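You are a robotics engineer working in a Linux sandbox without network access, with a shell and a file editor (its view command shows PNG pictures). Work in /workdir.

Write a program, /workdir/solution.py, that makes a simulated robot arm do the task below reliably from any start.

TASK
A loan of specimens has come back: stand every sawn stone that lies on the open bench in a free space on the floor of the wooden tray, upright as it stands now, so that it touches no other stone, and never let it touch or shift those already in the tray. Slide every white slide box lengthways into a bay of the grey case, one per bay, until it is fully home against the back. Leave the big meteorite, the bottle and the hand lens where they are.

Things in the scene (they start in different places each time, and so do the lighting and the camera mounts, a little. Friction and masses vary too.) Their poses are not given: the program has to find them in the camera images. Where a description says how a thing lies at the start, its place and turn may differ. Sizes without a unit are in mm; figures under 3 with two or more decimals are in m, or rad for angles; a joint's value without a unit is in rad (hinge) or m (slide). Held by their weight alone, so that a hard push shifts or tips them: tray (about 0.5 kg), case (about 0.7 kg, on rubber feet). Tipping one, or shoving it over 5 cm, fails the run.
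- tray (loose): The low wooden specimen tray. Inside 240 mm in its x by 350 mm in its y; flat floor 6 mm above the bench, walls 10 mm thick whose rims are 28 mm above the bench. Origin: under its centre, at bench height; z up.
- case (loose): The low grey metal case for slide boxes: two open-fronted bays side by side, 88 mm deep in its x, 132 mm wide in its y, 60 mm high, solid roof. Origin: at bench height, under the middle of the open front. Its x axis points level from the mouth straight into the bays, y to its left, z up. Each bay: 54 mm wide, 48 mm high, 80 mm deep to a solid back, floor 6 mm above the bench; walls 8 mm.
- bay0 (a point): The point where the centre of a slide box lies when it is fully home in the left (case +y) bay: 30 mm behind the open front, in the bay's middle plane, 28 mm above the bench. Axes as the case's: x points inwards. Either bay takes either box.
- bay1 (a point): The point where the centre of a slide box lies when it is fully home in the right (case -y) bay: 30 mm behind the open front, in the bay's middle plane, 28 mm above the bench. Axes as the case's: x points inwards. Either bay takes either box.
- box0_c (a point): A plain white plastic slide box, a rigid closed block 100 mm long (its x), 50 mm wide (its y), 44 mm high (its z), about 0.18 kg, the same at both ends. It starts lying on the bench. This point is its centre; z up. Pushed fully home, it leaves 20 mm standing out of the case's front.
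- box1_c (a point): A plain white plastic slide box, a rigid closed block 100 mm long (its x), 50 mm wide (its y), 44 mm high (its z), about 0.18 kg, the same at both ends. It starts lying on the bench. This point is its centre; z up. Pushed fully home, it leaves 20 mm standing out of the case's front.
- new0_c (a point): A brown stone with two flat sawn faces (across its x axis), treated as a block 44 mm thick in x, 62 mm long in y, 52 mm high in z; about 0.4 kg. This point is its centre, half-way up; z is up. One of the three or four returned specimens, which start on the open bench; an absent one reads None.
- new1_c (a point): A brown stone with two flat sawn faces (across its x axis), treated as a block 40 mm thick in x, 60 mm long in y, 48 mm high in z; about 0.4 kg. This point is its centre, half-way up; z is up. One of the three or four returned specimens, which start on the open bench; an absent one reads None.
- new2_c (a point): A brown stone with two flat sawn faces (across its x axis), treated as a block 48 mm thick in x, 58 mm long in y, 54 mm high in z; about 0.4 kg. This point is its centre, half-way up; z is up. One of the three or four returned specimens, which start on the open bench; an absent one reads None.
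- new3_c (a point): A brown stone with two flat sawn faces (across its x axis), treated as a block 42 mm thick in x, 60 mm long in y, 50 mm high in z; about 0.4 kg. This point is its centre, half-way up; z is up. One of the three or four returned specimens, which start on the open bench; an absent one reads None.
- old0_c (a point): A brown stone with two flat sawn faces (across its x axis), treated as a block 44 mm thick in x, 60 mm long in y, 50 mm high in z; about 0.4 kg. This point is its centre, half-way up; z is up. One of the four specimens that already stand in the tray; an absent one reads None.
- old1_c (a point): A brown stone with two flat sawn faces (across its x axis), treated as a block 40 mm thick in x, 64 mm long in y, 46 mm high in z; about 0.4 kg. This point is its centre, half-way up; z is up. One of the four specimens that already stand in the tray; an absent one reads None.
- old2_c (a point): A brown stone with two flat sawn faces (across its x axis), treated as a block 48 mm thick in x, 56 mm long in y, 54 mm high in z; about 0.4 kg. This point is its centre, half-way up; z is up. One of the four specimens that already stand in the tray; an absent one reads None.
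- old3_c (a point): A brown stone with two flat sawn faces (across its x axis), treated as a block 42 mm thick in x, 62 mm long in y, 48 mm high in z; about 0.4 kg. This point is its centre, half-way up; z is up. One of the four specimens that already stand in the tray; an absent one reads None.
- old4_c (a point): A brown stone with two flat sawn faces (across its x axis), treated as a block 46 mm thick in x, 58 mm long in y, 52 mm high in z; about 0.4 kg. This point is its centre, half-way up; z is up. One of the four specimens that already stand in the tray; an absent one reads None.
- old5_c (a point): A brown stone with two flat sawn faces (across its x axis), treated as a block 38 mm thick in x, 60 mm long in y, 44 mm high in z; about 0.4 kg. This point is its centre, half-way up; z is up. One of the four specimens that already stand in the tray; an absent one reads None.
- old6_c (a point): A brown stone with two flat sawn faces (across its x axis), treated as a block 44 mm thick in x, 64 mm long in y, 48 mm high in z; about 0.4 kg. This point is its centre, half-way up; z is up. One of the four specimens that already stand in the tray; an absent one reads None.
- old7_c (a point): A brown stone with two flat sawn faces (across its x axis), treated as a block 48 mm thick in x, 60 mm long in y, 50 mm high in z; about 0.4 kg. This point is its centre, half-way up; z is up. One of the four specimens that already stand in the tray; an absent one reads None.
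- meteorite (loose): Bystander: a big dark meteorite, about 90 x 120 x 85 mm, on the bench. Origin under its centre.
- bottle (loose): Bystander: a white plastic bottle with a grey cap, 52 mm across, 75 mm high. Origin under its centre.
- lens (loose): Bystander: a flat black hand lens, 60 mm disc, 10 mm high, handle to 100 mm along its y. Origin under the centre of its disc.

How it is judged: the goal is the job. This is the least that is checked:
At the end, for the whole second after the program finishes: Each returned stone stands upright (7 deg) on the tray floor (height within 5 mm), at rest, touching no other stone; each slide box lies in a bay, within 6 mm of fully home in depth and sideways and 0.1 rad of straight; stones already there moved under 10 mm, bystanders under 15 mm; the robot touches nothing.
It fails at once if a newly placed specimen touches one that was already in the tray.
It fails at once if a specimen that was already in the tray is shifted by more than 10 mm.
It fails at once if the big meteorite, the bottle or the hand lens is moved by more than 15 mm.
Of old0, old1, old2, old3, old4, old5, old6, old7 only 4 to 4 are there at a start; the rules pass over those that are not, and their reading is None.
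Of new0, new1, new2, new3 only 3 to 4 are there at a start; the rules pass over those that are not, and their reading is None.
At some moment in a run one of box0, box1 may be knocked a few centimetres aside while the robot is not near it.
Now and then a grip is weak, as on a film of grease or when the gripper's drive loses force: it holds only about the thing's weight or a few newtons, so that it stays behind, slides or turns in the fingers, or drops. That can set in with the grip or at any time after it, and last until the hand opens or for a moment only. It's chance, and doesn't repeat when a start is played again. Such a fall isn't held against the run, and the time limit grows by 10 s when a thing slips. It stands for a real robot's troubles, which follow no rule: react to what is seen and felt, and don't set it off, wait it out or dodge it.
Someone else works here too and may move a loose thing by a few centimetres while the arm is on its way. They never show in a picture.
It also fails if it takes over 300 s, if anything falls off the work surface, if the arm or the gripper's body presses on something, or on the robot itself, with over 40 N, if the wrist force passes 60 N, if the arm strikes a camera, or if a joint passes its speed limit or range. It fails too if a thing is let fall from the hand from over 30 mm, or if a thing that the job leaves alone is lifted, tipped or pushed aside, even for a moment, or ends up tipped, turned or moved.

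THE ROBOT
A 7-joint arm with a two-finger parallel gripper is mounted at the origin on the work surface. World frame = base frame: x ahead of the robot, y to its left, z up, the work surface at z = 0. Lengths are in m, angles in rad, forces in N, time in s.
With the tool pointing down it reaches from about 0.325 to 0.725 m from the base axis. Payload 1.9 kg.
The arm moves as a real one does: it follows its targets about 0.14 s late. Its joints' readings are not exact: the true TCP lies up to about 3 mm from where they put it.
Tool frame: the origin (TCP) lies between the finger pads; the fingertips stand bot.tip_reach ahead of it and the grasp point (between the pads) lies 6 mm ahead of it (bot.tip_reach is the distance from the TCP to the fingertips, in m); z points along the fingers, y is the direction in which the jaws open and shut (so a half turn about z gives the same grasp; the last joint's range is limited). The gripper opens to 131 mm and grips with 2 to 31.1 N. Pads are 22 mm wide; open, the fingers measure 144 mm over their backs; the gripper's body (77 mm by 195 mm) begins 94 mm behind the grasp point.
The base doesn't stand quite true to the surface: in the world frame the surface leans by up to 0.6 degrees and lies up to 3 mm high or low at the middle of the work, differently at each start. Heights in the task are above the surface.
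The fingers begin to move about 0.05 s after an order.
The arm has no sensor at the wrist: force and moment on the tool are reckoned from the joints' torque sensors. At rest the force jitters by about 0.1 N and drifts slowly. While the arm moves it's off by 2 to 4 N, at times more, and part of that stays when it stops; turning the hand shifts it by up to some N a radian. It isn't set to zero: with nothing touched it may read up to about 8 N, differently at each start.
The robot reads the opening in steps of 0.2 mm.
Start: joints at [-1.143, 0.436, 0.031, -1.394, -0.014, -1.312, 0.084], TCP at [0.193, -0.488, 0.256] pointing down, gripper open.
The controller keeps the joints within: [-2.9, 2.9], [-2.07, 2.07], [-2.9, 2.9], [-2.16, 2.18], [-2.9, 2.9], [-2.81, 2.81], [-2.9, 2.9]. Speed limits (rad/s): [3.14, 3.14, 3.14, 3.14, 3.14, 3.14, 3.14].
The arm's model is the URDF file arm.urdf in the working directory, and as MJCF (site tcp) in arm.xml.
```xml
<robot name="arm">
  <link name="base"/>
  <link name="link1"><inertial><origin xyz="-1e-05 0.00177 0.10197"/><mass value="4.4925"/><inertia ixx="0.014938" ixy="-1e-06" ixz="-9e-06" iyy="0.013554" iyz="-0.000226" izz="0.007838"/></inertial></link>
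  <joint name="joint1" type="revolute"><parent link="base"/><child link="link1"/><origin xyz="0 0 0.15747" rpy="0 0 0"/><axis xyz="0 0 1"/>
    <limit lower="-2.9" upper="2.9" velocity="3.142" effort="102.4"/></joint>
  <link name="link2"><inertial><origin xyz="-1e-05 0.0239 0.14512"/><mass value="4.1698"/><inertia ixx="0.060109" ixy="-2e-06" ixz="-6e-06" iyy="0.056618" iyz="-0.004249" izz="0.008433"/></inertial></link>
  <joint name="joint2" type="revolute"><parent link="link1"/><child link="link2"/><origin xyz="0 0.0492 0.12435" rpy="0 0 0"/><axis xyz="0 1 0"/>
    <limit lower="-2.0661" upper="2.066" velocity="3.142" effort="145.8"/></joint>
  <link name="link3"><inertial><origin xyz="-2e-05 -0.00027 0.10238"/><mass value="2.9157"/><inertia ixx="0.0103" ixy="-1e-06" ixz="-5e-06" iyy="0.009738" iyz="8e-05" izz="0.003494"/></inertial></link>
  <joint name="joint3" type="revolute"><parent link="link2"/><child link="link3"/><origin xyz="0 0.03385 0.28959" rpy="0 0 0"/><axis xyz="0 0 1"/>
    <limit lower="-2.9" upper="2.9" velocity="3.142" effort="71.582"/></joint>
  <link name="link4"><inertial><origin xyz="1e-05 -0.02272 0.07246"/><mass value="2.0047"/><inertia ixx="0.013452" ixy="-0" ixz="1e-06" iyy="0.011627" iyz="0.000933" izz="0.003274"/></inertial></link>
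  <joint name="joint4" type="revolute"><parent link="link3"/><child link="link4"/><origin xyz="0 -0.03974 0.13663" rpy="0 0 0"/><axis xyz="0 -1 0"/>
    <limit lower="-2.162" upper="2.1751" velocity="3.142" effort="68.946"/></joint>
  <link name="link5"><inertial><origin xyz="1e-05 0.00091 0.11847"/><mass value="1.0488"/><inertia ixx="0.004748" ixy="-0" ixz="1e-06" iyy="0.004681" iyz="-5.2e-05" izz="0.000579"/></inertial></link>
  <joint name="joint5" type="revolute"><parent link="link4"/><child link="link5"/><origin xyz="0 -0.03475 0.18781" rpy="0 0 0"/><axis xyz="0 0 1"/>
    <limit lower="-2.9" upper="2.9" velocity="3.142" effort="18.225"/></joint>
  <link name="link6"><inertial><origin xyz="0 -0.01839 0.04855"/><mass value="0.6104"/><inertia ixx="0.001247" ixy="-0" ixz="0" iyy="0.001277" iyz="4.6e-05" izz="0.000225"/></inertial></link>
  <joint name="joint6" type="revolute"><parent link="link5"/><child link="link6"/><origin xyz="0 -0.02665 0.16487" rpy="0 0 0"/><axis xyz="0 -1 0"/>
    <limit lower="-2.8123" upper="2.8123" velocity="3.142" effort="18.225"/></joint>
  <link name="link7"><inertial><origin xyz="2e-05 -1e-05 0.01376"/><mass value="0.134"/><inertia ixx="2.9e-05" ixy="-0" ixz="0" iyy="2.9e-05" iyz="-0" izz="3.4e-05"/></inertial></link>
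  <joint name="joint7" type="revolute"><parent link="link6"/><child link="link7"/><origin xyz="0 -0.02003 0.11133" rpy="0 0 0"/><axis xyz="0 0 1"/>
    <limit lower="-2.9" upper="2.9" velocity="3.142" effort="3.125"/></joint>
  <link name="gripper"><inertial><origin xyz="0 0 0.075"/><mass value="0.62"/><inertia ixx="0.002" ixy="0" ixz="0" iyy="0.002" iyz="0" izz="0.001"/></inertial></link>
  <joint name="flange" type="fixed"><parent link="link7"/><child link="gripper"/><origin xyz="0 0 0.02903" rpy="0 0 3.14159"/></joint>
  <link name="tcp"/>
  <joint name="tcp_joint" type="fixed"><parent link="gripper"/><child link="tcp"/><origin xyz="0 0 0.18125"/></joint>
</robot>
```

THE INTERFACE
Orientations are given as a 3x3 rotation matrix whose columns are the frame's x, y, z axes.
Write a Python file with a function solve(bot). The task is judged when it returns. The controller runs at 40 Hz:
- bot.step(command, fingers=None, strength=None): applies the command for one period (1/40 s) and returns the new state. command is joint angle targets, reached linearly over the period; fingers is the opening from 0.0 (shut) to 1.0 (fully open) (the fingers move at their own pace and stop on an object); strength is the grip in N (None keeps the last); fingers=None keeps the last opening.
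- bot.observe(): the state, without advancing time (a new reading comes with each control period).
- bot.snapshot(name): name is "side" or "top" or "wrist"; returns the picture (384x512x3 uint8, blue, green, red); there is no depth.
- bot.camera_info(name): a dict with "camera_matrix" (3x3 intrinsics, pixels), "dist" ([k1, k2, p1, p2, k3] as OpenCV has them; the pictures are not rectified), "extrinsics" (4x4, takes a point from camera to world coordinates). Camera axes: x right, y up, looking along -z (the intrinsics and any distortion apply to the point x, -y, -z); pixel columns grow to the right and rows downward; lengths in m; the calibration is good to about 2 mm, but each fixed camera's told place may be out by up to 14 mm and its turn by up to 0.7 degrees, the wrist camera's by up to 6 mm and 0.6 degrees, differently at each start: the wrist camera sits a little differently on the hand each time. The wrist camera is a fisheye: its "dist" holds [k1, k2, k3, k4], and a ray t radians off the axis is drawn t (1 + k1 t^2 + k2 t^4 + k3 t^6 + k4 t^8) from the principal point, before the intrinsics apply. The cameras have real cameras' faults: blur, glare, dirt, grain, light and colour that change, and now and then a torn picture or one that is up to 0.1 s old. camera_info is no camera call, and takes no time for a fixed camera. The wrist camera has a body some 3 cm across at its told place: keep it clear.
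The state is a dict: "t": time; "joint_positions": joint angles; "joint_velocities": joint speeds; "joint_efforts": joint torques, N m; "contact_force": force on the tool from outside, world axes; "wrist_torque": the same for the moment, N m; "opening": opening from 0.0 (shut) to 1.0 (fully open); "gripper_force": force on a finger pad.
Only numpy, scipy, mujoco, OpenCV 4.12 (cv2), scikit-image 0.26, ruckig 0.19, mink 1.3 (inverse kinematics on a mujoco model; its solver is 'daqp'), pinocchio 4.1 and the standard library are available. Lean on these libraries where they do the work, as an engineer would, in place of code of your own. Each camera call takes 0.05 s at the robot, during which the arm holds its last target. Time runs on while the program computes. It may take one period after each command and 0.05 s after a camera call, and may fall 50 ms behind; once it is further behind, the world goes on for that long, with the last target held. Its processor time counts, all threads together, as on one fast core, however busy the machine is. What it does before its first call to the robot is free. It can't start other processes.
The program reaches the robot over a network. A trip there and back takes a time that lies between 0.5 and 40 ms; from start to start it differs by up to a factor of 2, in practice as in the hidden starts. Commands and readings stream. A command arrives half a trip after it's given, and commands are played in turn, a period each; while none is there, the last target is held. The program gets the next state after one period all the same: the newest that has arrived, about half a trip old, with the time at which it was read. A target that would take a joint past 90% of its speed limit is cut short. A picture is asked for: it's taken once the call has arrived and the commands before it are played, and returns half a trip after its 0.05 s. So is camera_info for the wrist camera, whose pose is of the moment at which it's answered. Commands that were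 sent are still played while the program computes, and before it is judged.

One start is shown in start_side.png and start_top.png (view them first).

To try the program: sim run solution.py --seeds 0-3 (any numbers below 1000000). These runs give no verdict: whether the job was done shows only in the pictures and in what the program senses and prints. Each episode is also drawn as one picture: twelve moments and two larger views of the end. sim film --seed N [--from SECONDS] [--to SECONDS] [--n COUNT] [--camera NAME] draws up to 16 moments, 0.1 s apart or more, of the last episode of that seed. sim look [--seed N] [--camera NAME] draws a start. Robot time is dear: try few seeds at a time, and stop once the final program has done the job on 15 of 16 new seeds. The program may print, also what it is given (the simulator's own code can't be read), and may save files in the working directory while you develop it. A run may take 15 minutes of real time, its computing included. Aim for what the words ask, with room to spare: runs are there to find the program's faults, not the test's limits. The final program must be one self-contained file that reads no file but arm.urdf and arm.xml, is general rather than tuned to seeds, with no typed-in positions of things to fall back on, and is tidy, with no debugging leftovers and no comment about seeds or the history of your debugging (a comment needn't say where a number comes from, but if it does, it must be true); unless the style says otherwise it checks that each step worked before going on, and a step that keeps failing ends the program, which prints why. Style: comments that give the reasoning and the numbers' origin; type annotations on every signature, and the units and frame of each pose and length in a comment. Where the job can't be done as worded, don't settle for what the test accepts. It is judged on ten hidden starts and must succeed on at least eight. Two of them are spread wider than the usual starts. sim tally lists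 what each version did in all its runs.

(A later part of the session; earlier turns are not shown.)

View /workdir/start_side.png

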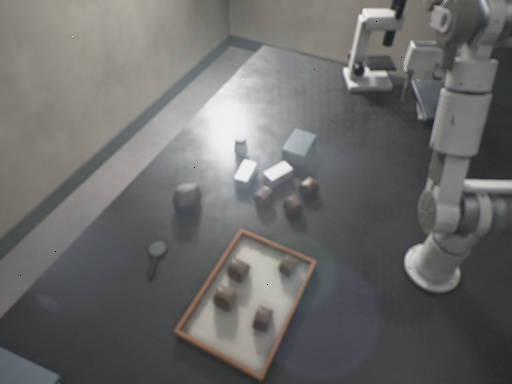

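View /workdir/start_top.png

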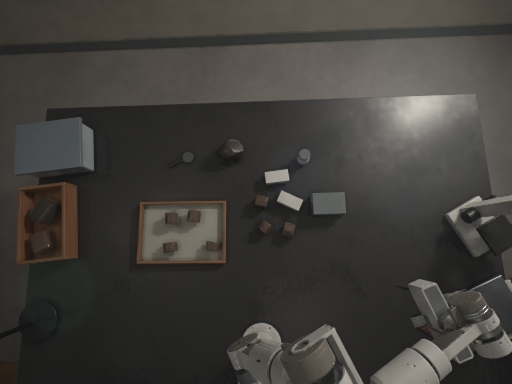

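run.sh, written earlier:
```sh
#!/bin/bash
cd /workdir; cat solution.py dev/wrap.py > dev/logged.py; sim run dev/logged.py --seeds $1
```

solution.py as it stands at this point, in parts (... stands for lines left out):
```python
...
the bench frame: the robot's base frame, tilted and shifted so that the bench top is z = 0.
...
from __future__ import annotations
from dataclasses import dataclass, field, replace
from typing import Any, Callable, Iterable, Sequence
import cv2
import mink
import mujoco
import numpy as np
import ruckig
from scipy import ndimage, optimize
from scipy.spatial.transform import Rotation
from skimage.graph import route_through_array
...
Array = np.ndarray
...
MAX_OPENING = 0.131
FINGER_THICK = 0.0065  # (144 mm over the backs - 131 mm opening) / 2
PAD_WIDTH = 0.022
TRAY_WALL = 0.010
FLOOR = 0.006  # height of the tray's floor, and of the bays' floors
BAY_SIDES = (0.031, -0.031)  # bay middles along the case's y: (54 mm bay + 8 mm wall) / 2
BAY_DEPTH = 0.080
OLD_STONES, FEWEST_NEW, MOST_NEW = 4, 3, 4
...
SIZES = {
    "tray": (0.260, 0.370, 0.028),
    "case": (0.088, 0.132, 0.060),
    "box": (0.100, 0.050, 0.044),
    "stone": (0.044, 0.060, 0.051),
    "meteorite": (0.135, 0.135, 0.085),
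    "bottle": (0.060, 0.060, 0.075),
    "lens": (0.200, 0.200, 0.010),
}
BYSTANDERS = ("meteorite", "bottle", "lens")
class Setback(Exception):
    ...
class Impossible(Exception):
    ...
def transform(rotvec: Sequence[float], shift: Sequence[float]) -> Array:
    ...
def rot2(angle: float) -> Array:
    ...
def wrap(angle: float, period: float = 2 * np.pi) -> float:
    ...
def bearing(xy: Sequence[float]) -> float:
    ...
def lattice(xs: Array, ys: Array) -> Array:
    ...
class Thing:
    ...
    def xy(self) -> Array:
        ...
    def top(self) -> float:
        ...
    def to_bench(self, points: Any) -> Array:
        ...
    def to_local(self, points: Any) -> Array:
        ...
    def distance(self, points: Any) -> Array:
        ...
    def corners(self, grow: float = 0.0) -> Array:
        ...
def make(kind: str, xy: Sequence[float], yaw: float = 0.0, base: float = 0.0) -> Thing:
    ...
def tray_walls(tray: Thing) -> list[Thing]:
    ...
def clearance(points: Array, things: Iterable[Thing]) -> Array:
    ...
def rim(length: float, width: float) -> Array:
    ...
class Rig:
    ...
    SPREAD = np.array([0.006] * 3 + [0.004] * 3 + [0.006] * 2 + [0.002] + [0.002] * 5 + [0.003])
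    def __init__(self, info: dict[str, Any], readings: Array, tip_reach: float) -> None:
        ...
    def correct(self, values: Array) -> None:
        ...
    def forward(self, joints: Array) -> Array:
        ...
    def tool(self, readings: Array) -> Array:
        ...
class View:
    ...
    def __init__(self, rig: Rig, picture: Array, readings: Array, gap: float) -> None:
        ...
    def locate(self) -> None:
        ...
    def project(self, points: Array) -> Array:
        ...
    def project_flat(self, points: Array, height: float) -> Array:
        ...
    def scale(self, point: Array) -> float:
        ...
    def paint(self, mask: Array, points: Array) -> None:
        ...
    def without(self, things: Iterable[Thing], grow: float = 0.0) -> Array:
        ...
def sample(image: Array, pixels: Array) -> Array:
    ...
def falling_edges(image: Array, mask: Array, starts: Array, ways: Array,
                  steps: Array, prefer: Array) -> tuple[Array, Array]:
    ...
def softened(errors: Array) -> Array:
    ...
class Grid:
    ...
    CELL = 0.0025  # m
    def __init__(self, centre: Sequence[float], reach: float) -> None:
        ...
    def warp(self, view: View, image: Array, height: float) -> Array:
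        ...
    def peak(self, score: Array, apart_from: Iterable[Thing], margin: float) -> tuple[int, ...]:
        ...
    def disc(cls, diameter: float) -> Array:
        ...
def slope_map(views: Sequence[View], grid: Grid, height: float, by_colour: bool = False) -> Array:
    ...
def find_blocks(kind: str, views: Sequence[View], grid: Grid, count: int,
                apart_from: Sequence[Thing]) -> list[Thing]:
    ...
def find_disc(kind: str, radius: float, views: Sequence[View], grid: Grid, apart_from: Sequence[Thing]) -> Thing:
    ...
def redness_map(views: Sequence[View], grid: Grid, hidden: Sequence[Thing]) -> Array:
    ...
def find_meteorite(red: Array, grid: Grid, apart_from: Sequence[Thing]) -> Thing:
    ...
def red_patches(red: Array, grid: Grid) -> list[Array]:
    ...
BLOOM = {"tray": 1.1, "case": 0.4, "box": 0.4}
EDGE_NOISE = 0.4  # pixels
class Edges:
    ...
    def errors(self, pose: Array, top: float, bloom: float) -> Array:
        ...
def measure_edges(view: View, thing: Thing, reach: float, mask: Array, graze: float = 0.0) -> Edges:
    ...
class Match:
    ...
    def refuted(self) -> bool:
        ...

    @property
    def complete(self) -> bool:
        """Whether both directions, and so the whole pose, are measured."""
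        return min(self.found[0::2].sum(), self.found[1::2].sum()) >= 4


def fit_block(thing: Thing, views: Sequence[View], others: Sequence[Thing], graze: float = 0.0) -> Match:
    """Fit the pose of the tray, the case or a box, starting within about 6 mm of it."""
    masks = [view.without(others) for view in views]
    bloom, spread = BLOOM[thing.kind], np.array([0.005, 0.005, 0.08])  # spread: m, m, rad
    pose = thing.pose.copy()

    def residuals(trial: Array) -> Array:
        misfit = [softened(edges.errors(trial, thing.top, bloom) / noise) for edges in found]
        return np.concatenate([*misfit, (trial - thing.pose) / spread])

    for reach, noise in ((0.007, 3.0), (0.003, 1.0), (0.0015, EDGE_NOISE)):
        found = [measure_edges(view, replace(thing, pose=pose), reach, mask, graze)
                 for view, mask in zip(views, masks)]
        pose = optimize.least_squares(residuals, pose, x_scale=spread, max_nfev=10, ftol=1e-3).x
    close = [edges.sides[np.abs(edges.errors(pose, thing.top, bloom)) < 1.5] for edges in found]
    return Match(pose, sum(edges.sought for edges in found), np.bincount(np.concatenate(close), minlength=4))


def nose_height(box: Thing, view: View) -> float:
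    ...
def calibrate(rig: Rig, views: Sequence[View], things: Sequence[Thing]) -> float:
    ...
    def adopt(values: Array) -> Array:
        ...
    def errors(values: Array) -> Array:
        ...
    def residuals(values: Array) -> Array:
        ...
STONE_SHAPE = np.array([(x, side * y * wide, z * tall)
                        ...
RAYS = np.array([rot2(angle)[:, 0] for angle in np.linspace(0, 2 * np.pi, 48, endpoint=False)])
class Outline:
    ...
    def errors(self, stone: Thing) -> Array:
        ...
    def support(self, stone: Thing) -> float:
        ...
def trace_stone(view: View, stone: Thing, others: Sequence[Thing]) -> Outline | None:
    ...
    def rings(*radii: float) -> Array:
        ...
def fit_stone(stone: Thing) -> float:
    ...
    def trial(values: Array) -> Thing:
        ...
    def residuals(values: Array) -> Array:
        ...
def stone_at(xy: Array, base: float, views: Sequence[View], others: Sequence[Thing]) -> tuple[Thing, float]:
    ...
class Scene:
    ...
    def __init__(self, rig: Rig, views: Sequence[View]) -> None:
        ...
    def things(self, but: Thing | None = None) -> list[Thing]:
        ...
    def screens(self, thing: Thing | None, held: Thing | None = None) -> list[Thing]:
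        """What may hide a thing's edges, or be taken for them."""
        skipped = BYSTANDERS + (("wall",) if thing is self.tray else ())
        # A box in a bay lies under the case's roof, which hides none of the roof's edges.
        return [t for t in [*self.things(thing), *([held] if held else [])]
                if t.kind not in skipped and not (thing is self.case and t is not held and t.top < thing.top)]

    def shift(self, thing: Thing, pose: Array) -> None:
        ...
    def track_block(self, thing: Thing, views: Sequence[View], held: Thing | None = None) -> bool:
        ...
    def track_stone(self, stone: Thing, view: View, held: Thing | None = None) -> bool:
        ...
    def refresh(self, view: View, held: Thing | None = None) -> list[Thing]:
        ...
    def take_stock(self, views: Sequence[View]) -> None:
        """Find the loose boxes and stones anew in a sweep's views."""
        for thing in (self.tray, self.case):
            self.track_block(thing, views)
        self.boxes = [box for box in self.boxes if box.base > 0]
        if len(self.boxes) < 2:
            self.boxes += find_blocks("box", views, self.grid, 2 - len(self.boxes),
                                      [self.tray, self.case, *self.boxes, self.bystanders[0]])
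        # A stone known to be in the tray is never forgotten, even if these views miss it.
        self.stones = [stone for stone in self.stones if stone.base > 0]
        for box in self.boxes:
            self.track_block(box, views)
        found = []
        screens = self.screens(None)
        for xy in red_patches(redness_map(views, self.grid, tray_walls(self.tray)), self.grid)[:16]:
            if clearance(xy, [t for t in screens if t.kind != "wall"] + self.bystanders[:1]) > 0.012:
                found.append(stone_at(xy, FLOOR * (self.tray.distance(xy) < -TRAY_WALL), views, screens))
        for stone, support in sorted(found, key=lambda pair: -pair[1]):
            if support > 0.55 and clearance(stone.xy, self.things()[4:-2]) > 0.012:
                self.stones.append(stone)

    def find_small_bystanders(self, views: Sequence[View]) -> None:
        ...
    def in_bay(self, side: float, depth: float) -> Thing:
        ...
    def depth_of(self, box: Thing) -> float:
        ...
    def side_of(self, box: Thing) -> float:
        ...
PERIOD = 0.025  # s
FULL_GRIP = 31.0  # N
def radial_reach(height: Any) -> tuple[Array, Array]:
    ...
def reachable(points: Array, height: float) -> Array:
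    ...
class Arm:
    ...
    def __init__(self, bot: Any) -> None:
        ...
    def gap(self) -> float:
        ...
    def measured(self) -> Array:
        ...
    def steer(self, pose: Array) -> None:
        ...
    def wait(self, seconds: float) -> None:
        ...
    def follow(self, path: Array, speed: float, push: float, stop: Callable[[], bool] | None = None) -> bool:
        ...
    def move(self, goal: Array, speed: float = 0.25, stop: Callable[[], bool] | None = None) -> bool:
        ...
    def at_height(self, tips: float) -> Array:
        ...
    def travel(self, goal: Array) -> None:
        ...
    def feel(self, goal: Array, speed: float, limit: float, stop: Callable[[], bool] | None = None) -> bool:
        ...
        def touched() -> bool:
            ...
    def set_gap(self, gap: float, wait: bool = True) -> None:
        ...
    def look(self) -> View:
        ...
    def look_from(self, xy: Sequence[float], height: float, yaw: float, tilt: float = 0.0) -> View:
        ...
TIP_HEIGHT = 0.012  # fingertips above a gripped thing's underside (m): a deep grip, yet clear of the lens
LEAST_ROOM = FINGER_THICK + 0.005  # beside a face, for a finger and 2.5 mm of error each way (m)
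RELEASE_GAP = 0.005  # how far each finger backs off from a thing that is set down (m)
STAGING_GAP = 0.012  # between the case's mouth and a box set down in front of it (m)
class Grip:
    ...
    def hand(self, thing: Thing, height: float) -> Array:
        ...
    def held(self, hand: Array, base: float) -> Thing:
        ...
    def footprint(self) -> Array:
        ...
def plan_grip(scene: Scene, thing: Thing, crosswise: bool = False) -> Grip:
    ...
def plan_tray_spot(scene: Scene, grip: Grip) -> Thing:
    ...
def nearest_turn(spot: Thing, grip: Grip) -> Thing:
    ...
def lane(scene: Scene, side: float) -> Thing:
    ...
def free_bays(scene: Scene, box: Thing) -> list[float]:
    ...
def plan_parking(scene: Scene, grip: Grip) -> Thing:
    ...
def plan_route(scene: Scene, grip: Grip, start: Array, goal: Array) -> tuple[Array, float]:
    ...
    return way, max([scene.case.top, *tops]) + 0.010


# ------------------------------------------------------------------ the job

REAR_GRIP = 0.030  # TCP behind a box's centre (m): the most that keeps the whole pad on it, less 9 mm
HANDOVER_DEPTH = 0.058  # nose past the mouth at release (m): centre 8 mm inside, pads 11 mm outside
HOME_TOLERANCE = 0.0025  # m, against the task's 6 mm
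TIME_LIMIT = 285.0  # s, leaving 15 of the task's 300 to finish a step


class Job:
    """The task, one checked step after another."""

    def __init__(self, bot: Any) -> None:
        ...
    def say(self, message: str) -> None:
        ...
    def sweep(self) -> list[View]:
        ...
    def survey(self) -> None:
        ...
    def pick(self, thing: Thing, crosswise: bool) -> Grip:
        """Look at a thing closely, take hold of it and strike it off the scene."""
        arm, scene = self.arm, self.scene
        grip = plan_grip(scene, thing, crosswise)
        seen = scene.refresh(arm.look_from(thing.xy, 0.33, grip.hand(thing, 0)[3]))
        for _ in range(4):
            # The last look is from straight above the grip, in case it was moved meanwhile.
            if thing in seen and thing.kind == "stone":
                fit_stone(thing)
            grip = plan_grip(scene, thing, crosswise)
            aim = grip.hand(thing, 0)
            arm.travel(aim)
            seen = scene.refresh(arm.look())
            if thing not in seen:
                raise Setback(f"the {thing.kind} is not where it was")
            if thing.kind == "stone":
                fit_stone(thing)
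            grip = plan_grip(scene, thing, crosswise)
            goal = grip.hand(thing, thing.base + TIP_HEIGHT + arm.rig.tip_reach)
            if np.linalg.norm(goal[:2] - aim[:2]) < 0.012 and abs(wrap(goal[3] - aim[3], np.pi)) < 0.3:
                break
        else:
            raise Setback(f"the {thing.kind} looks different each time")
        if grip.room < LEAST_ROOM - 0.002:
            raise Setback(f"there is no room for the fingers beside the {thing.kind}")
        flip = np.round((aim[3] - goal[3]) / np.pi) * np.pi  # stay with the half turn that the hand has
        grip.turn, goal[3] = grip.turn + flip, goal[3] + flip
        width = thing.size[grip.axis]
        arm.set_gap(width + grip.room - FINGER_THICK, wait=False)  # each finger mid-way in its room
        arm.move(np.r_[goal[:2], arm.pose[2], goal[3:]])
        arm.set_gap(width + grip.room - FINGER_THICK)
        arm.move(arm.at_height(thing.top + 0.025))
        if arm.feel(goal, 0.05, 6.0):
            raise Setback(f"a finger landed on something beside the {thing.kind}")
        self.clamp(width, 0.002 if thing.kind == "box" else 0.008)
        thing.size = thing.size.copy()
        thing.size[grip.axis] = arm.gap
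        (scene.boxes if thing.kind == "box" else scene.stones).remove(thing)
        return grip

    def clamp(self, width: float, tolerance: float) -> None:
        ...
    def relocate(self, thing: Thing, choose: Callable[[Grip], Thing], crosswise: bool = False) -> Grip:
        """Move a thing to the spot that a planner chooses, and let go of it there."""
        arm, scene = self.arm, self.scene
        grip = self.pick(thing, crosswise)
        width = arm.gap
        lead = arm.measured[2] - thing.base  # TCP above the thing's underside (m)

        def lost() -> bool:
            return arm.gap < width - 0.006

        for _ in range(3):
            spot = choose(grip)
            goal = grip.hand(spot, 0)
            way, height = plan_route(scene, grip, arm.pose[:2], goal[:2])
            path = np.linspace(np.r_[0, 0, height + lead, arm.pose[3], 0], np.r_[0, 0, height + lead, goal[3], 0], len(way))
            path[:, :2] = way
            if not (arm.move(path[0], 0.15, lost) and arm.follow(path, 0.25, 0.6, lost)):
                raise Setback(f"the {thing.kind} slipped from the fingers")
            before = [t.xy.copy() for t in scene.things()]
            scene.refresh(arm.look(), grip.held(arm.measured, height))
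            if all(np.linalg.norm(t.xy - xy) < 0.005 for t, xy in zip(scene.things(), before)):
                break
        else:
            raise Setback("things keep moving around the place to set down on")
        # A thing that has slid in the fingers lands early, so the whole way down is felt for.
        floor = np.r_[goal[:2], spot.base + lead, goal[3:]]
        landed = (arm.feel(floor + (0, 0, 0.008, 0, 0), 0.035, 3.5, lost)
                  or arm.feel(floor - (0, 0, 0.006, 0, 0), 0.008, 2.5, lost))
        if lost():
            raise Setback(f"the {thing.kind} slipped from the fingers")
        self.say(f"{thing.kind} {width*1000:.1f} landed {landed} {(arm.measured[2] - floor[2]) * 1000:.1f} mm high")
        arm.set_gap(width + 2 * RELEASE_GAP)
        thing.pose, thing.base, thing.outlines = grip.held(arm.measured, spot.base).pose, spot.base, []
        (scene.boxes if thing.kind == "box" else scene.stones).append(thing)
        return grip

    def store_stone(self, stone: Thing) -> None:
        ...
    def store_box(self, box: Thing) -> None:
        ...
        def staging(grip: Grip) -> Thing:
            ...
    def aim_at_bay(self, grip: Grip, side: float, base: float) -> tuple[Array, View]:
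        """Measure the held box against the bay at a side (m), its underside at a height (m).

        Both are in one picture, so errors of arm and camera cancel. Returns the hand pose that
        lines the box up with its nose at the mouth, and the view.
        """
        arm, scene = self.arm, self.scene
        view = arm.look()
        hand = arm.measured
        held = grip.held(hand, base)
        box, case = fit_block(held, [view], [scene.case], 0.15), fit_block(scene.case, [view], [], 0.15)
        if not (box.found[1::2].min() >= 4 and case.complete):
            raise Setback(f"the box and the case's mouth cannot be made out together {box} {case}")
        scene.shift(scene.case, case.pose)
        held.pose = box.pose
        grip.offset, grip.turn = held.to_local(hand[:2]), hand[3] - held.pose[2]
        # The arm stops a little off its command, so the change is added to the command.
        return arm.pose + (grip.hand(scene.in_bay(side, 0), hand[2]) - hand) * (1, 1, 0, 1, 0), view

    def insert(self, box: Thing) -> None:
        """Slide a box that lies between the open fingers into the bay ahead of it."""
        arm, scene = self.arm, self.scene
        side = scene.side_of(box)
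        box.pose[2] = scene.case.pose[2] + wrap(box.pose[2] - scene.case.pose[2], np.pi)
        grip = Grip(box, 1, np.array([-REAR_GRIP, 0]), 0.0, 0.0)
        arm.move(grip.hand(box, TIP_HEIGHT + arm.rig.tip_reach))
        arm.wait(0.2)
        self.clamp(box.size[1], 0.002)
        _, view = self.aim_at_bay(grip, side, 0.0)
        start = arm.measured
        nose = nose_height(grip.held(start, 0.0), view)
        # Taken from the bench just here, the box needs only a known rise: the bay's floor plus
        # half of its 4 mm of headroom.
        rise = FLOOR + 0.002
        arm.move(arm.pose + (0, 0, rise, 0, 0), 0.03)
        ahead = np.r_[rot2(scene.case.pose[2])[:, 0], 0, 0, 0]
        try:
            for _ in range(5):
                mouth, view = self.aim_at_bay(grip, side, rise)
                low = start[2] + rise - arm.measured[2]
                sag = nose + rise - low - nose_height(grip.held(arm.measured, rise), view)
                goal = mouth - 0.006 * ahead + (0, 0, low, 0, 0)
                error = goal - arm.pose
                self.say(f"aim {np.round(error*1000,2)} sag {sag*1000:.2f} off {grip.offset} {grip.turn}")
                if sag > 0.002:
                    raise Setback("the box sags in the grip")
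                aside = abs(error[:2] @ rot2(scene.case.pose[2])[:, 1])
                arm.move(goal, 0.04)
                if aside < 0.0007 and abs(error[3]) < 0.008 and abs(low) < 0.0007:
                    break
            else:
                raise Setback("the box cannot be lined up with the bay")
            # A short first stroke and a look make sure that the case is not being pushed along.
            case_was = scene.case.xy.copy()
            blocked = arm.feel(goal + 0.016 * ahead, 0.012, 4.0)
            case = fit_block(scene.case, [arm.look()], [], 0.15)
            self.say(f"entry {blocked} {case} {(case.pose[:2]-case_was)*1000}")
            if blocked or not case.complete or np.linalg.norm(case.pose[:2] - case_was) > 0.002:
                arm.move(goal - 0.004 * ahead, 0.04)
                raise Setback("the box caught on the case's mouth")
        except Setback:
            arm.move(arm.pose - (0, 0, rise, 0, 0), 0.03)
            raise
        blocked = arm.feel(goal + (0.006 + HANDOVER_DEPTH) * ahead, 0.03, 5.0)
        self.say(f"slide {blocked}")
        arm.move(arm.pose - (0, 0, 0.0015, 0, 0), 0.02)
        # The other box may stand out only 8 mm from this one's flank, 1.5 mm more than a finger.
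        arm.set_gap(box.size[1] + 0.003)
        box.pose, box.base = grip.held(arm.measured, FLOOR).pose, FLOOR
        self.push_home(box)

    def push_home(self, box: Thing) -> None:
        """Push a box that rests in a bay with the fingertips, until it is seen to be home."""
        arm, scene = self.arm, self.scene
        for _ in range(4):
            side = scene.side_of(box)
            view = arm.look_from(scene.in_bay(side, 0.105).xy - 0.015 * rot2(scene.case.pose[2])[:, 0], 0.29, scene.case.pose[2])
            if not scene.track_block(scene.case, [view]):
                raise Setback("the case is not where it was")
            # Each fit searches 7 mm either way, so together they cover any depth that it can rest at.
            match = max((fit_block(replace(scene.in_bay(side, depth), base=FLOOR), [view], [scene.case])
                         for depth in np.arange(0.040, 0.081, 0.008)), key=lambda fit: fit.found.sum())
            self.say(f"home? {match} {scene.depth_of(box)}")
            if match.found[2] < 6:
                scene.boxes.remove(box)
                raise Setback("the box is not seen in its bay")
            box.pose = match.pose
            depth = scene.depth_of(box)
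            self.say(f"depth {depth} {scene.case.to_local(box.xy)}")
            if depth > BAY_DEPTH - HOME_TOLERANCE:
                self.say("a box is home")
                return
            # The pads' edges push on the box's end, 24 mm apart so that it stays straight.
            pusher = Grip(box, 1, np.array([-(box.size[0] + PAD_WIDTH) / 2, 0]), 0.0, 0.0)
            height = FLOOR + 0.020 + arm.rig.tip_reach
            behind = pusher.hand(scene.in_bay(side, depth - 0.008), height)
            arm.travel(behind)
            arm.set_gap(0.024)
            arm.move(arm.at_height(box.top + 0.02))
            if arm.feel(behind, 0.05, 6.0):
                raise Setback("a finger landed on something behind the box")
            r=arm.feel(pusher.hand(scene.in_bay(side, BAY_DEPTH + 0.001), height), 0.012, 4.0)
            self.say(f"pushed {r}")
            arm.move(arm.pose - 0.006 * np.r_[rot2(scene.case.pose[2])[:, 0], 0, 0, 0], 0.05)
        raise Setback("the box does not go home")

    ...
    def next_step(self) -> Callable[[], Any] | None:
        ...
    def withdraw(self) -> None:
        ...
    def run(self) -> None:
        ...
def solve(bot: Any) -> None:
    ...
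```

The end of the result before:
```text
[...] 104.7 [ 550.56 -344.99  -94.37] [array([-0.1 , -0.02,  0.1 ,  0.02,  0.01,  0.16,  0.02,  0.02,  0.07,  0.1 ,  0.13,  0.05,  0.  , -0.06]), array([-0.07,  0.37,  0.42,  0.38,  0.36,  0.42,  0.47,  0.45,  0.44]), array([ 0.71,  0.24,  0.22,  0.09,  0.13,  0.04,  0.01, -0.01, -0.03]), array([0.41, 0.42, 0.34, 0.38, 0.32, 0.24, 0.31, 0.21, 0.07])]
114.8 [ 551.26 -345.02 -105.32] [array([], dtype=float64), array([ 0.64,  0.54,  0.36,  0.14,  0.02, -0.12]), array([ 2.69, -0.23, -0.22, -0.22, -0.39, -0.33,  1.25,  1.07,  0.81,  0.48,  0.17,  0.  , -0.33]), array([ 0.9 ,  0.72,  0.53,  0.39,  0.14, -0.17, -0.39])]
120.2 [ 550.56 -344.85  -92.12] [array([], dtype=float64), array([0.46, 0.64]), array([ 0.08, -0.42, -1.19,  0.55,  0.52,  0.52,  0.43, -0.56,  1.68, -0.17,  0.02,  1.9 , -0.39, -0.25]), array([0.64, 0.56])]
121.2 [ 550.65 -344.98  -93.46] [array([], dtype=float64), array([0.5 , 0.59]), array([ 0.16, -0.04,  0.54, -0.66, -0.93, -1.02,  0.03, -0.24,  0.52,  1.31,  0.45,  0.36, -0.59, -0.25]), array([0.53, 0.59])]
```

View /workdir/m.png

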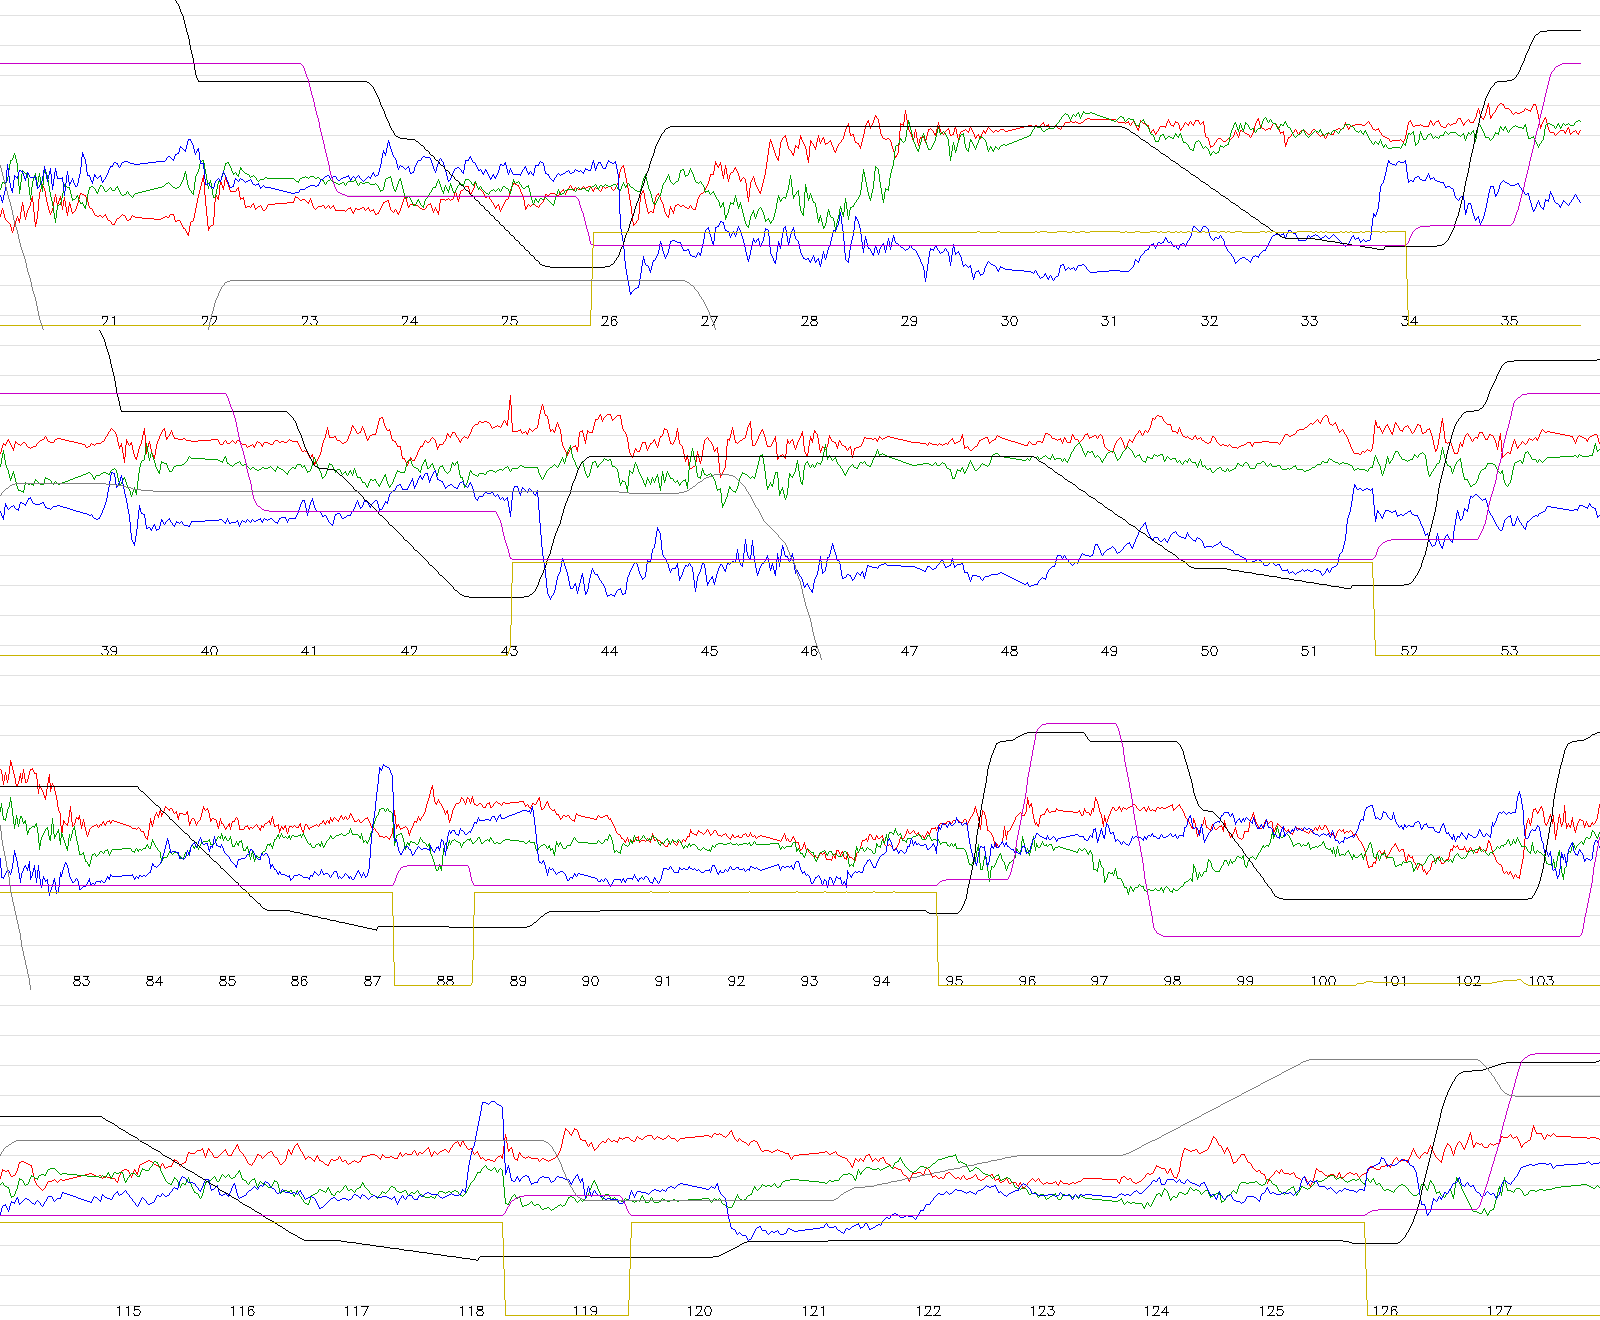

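```bash
cd /workdir; python - <<'E'
s=open('solution.py').read()
def rep(a,b,n=1):
    global s
    assert s.count(a)>=1,a
    s=s.replace(a,b)
rep('''        # A box in a bay lies under the case's roof, which hides none of the roof's edges.
        return [t for t in [*self.things(thing), *([held] if held else [])]
                if t.kind not in skipped and not (thing is self.case and t is not held and t.top < thing.top)]
''','''        screens = self.things(thing)
        if thing is self.case:
            # Nothing on the bench is taller than its roof, but a box that stands out of a bay
            # is as bright as the roof. Only that part counts; the rest lies under the roof.
            screens = [replace(self.in_bay(self.side_of(box), 0.002), size=box.size + (0, 0.004, 0.016))
                       for box in self.boxes if box.base > 0]
        return [t for t in [*screens, *([held] if held else [])] if t.kind not in skipped]
''')
rep('''others: Sequence[Thing], graze: float = 0.0) -> Match:
    """Fit the pose of the tray, the case or a box, starting within about 6 mm of it."""
''','''others: Sequence[Thing], graze: float = 0.0,
              yaw_spread: float = 0.08) -> Match:
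    """Fit the pose of the tray, the case or a box, known to about 6 mm and a yaw spread (rad)."""
''')
rep("np.array([0.005, 0.005, 0.08])  # spread: m, m, rad","np.array([0.005, 0.005, yaw_spread])")
rep('''        box, case = fit_block(held, [view], [scene.case], 0.15), fit_block(scene.case, [view], [], 0.15)
''','''        box = fit_block(held, [view], [scene.case], GRAZE)
        # From this close only the front of the case shows, so its yaw is left to earlier views.
        case = fit_block(scene.case, [view], scene.screens(scene.case), GRAZE, yaw_spread=0.002)
''')
rep('''case = fit_block(scene.case, [arm.look()], [], 0.15)''','''case = fit_block(scene.case, [arm.look()], [], GRAZE, yaw_spread=0.002)''')
rep("blocked or not case.complete or np.linalg.norm(case.pose[:2] - case_was) > 0.002","blocked or case.found[2] < 3 or np.linalg.norm(case.pose[:2] - case_was) > 0.003")
rep("HOME_TOLERANCE = ","GRAZE = 0.15  # rad: the camera is then almost above the mouth, and sees the case's front edge-on\nHOME_TOLERANCE = ")
rep("self.things()[4:-2]","[self.case, *self.boxes, *self.stones]")
rep("arm.feel(goal, 0.05, 6.0)","arm.feel(goal, 0.03, 5.0)")
rep("arm.feel(behind, 0.05, 6.0)","arm.feel(behind, 0.03, 5.0)")
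rep("0.035, 3.5, lost","0.028, 3.5, lost")
rep('''            self.say(f"home? {match} {scene.depth_of(box)}")\n''','')
rep('''self.say(f"entry {blocked} {case} {''','''self.say(f"entry {blocked} {case.found} {''')
open('solution.py','w').write(s)
E
./run.sh 1-3
```

```text
seed 1: ran (203.53 s, 4.53 s of it while the program computed)
  peaks (forces smoothed over 0.04 s; joint_speed as a share of its limit): {'wrist_N': 6.85, 'joint_speed': 0.66}; upsets: ['box1 knocked at 45.7 s']
  printed:
    key 404970
      17.2 s  found 4 stones in the tray, 3 on the bench, 2 boxes
    [ 2.1711  1.6536 -2.7644  2.7923 -1.5504  0.9936  1.196   3.4853  0.0392 -0.096  -0.1399 -0.2491 -0.7713 -0.9182  1.1469]
      34.7 s  stone 48.0 landed True 0.8 mm high
      36.8 s  a stone stands in the tray
      51.5 s  stone 43.8 landed True 0.1 mm high
      53.6 s  a stone stands in the tray
      69.3 s  stone 41.7 landed True 1.1 mm high
      71.4 s  a stone stands in the tray
      85.1 s  box 49.9 landed True -0.2 mm high
      88.0 s  aim [ 2.46 -0.49  0.19 -1.54  0.  ] sag 0.16 off [-0.0305 -0.0001] 0.0019121633885034461
      88.8 s  aim [ 0.62  0.2  -0.15  0.82  0.  ] sag 0.20 off [-0.0304 -0.    ] 0.0018774059791677594
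      91.2 s  entry False [ 0 12 22  0] [3.064  0.4128]
      92.2 s  setback: the box caught on the case's mouth
     115.0 s  box 49.9 landed True -0.0 mm high
     117.9 s  aim [ 2.44  0.42  0.22 -3.59  0.  ] sag 0.19 off [-0.0302  0.0002] 0.0016312551091302585
     120.3 s  entry False [ 0 12 27  0] [3.6491 0.587 ]
     121.3 s  setback: the box caught on the case's mouth
     144.2 s  box 49.9 landed True -0.0 mm high
     147.1 s  aim [ 5.82  0.69  0.22 -2.36  0.  ] sag 0.16 off [-0.0302  0.0002] 0.0015881871713117057
     149.6 s  entry False [ 0 13 23  0] [0.2283 0.1642]
     151.5 s  slide False
     153.7 s  depth 0.05751169926658721 [-0.0365  0.0303]
     160.2 s  pushed False
     162.1 s  depth 0.08001764135310271 [-0.014   0.0307]
     162.1 s  a box is home
     175.7 s  box 49.9 landed True -0.6 mm high
     178.6 s  aim [5.61 0.4  0.19 0.62 0.  ] sag 0.24 off [-0.0302  0.0003] -0.0030396116171766963
     181.1 s  entry False [ 0 13 18 12] [0.3688 0.0568]
     183.0 s  slide False
     185.2 s  depth 0.057515713383153914 [-0.0365 -0.0314]
     191.7 s  pushed False
     193.6 s  depth 0.07993047863910994 [-0.0141 -0.0312]
     193.6 s  a box is home
     201.8 s  done
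seed 2: ran (232.15 s, 7.39 s of it while the program computed)
  peaks (forces smoothed over 0.04 s; joint_speed as a share of its limit): {'wrist_N': 6.86, 'joint_speed': 0.67}; upsets: ['box1 knocked at 58.8 s', 'new0 was moved 19 mm at 98.9 s']
  printed:
    key 411200
      17.0 s  found 4 stones in the tray, 4 on the bench, 2 boxes
    [ -1.4077  -2.7973 -11.5358  -1.9557  -3.7659  -0.5666   5.8868   1.6651  -0.7717   0.4113   0.2229  -0.045   -1.2705  -0.4648  -0.6197]
      34.5 s  stone 41.7 landed True -0.3 mm high
      36.5 s  a stone stands in the tray
      53.3 s  setback: things keep moving around the place to set down on
      87.5 s  stone 39.9 landed True -0.5 mm high
      89.6 s  setback: the stone is not seen where it was set down
     114.6 s  stone 43.8 landed True 0.3 mm high
     116.6 s  a stone stands in the tray
     130.9 s  box 49.9 landed True -0.5 mm high
     132.7 s  setback: the box and the case's mouth cannot be made out together Match(pose=array([ 0.4753, -0.2833, -0.1317]), sought=array([13, 15, 11, 15]), found=array([13,  0,  0, 15])) Match(pose=array([ 0.5788, -0.3288, -0.1297]), sought=array([ 0,  6, 32,  0]), found=array([ 0,  6, 32,  0]))
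     155.0 s  box 49.9 landed True 0.0 mm high
     156.8 s  setback: the box and the case's mouth cannot be made out together Match(pose=array([ 0.477 , -0.2835, -0.1256]), sought=array([13, 14, 11, 15]), found=array([13,  0,  0, 15])) Match(pose=array([ 0.5789, -0.3288, -0.1289]), sought=array([ 0,  6, 32,  0]), found=array([ 0,  6, 32,  0]))
     179.2 s  box 49.9 landed True 0.0 mm high
     181.0 s  setback: the box and the case's mouth cannot be made out together Match(pose=array([ 0.477 , -0.2834, -0.1239]), sought=array([13, 14, 11, 15]), found=array([13,  0,  0, 15])) Match(pose=array([ 0.5789, -0.3288, -0.13  ]), sought=array([ 0,  6, 32,  0]), found=array([ 0,  6, 32,  0]))
     203.3 s  box 49.9 landed True -0.0 mm high
     205.2 s  setback: the box and the case's mouth cannot be made out together Match(pose=array([ 0.4768, -0.2843, -0.1274]), sought=array([13, 15, 11, 15]), found=array([13, 15,  0,  0])) Match(pose=array([ 0.5789, -0.3288, -0.1299]), sought=array([ 0,  6, 32,  0]), found=array([ 0,  6, 32,  0]))
     227.5 s  box 49.9 landed True 0.0 mm high
     229.3 s  setback: the box and the case's mouth cannot be made out together Match(pose=array([ 0.477 , -0.2832, -0.1267]), sought=array([13, 14, 11, 15]), found=array([13,  0,  0, 15])) Match(pose=array([ 0.5789, -0.3288, -0.1297]), sought=array([ 0,  6, 32,  0]), found=array([ 0,  6, 32,  0]))
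     230.4 s  giving up: five setbacks in a row, the last: the box and the case's mouth cannot be made out together Match(pose=array([ 0.477 , -0.2832, -0.1267]), sought=array([13, 14, 11, 15]), found=array([13,  0,  0, 15])) Match(pose=array([ 0.5789, -0.3288, -0.1297]), sought=array([ 0,  6, 32,  0]), found=array([ 0,  6, 32,  0]))
seed 3: ran (170.07 s, 4.13 s of it while the program computed)
  peaks (forces smoothed over 0.04 s; joint_speed as a share of its limit): {'wrist_N': 12.0, 'joint_speed': 0.67}; upsets: ['new0 was moved 25 mm at 15.9 s', 'box1 knocked at 36.8 s']
  printed:
    key 414498
      17.2 s  found 4 stones in the tray, 3 on the bench, 2 boxes
    [ 1.6945  6.4196 -3.7781 -2.841   0.4771  1.6518  3.5723 -2.4506 -1.4457  0.1502  0.0766  0.5856 -1.2678 -0.318  -0.2116]
      35.9 s  stone 41.9 landed True -1.4 mm high
      37.9 s  a stone stands in the tray
      46.2 s  setback: the stone slipped from the fingers
      72.6 s  stone 47.8 landed True 4.0 mm high
      74.6 s  a stone stands in the tray
      90.1 s  stone 43.8 landed True -0.9 mm high
      92.2 s  a stone stands in the tray
     107.2 s  box 49.9 landed True -1.7 mm high
     110.0 s  aim [ 6.86 -1.41  0.25  3.51  0.  ] sag 0.03 off [-0.0295 -0.0008] 0.0003127011894880488
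     110.9 s  aim [ 0.15  0.73 -0.18 -2.9   0.  ] sag 0.02 off [-0.0298 -0.0006] -0.002151896053198668
     111.6 s  aim [-0.03 -0.06  0.27 -0.75  0.  ] sag 0.01 off [-0.0298 -0.0007] -0.0016921720659207884
     113.9 s  entry False [ 0 12 35  0] [ 0.5777 -0.1545]
     115.8 s  slide False
     118.0 s  depth 0.057974049439026995 [-0.036   0.0304]
     124.5 s  pushed False
     126.4 s  depth 0.08057657571015647 [-0.0134  0.0302]
     126.4 s  a box is home
     141.9 s  box 49.9 landed True -0.2 mm high
     144.7 s  aim [ 6.58 -2.1   0.21  7.78  0.  ] sag 0.02 off [-0.0291 -0.001 ] 0.005396783380886186
     145.6 s  aim [ 0.18  0.58 -0.21 -2.28  0.  ] sag -0.08 off [-0.0293 -0.0008] 0.002950696307825837
     147.9 s  entry False [ 0 12 32 12] [ 0.8304 -0.11  ]
     149.9 s  slide False
     152.0 s  depth 0.0580427826941656 [-0.036  -0.0315]
     158.5 s  pushed False
     160.4 s  depth 0.08046476477423707 [-0.0135 -0.0318]
     160.4 s  a box is home
     168.3 s  done
seed 1 drawn, picture: /workdir/pics/film_22_1.png
seed 2 drawn, picture: /workdir/pics/film_22_2.png
seed 3 drawn, picture: /workdir/pics/film_22_3.png
3 run
```

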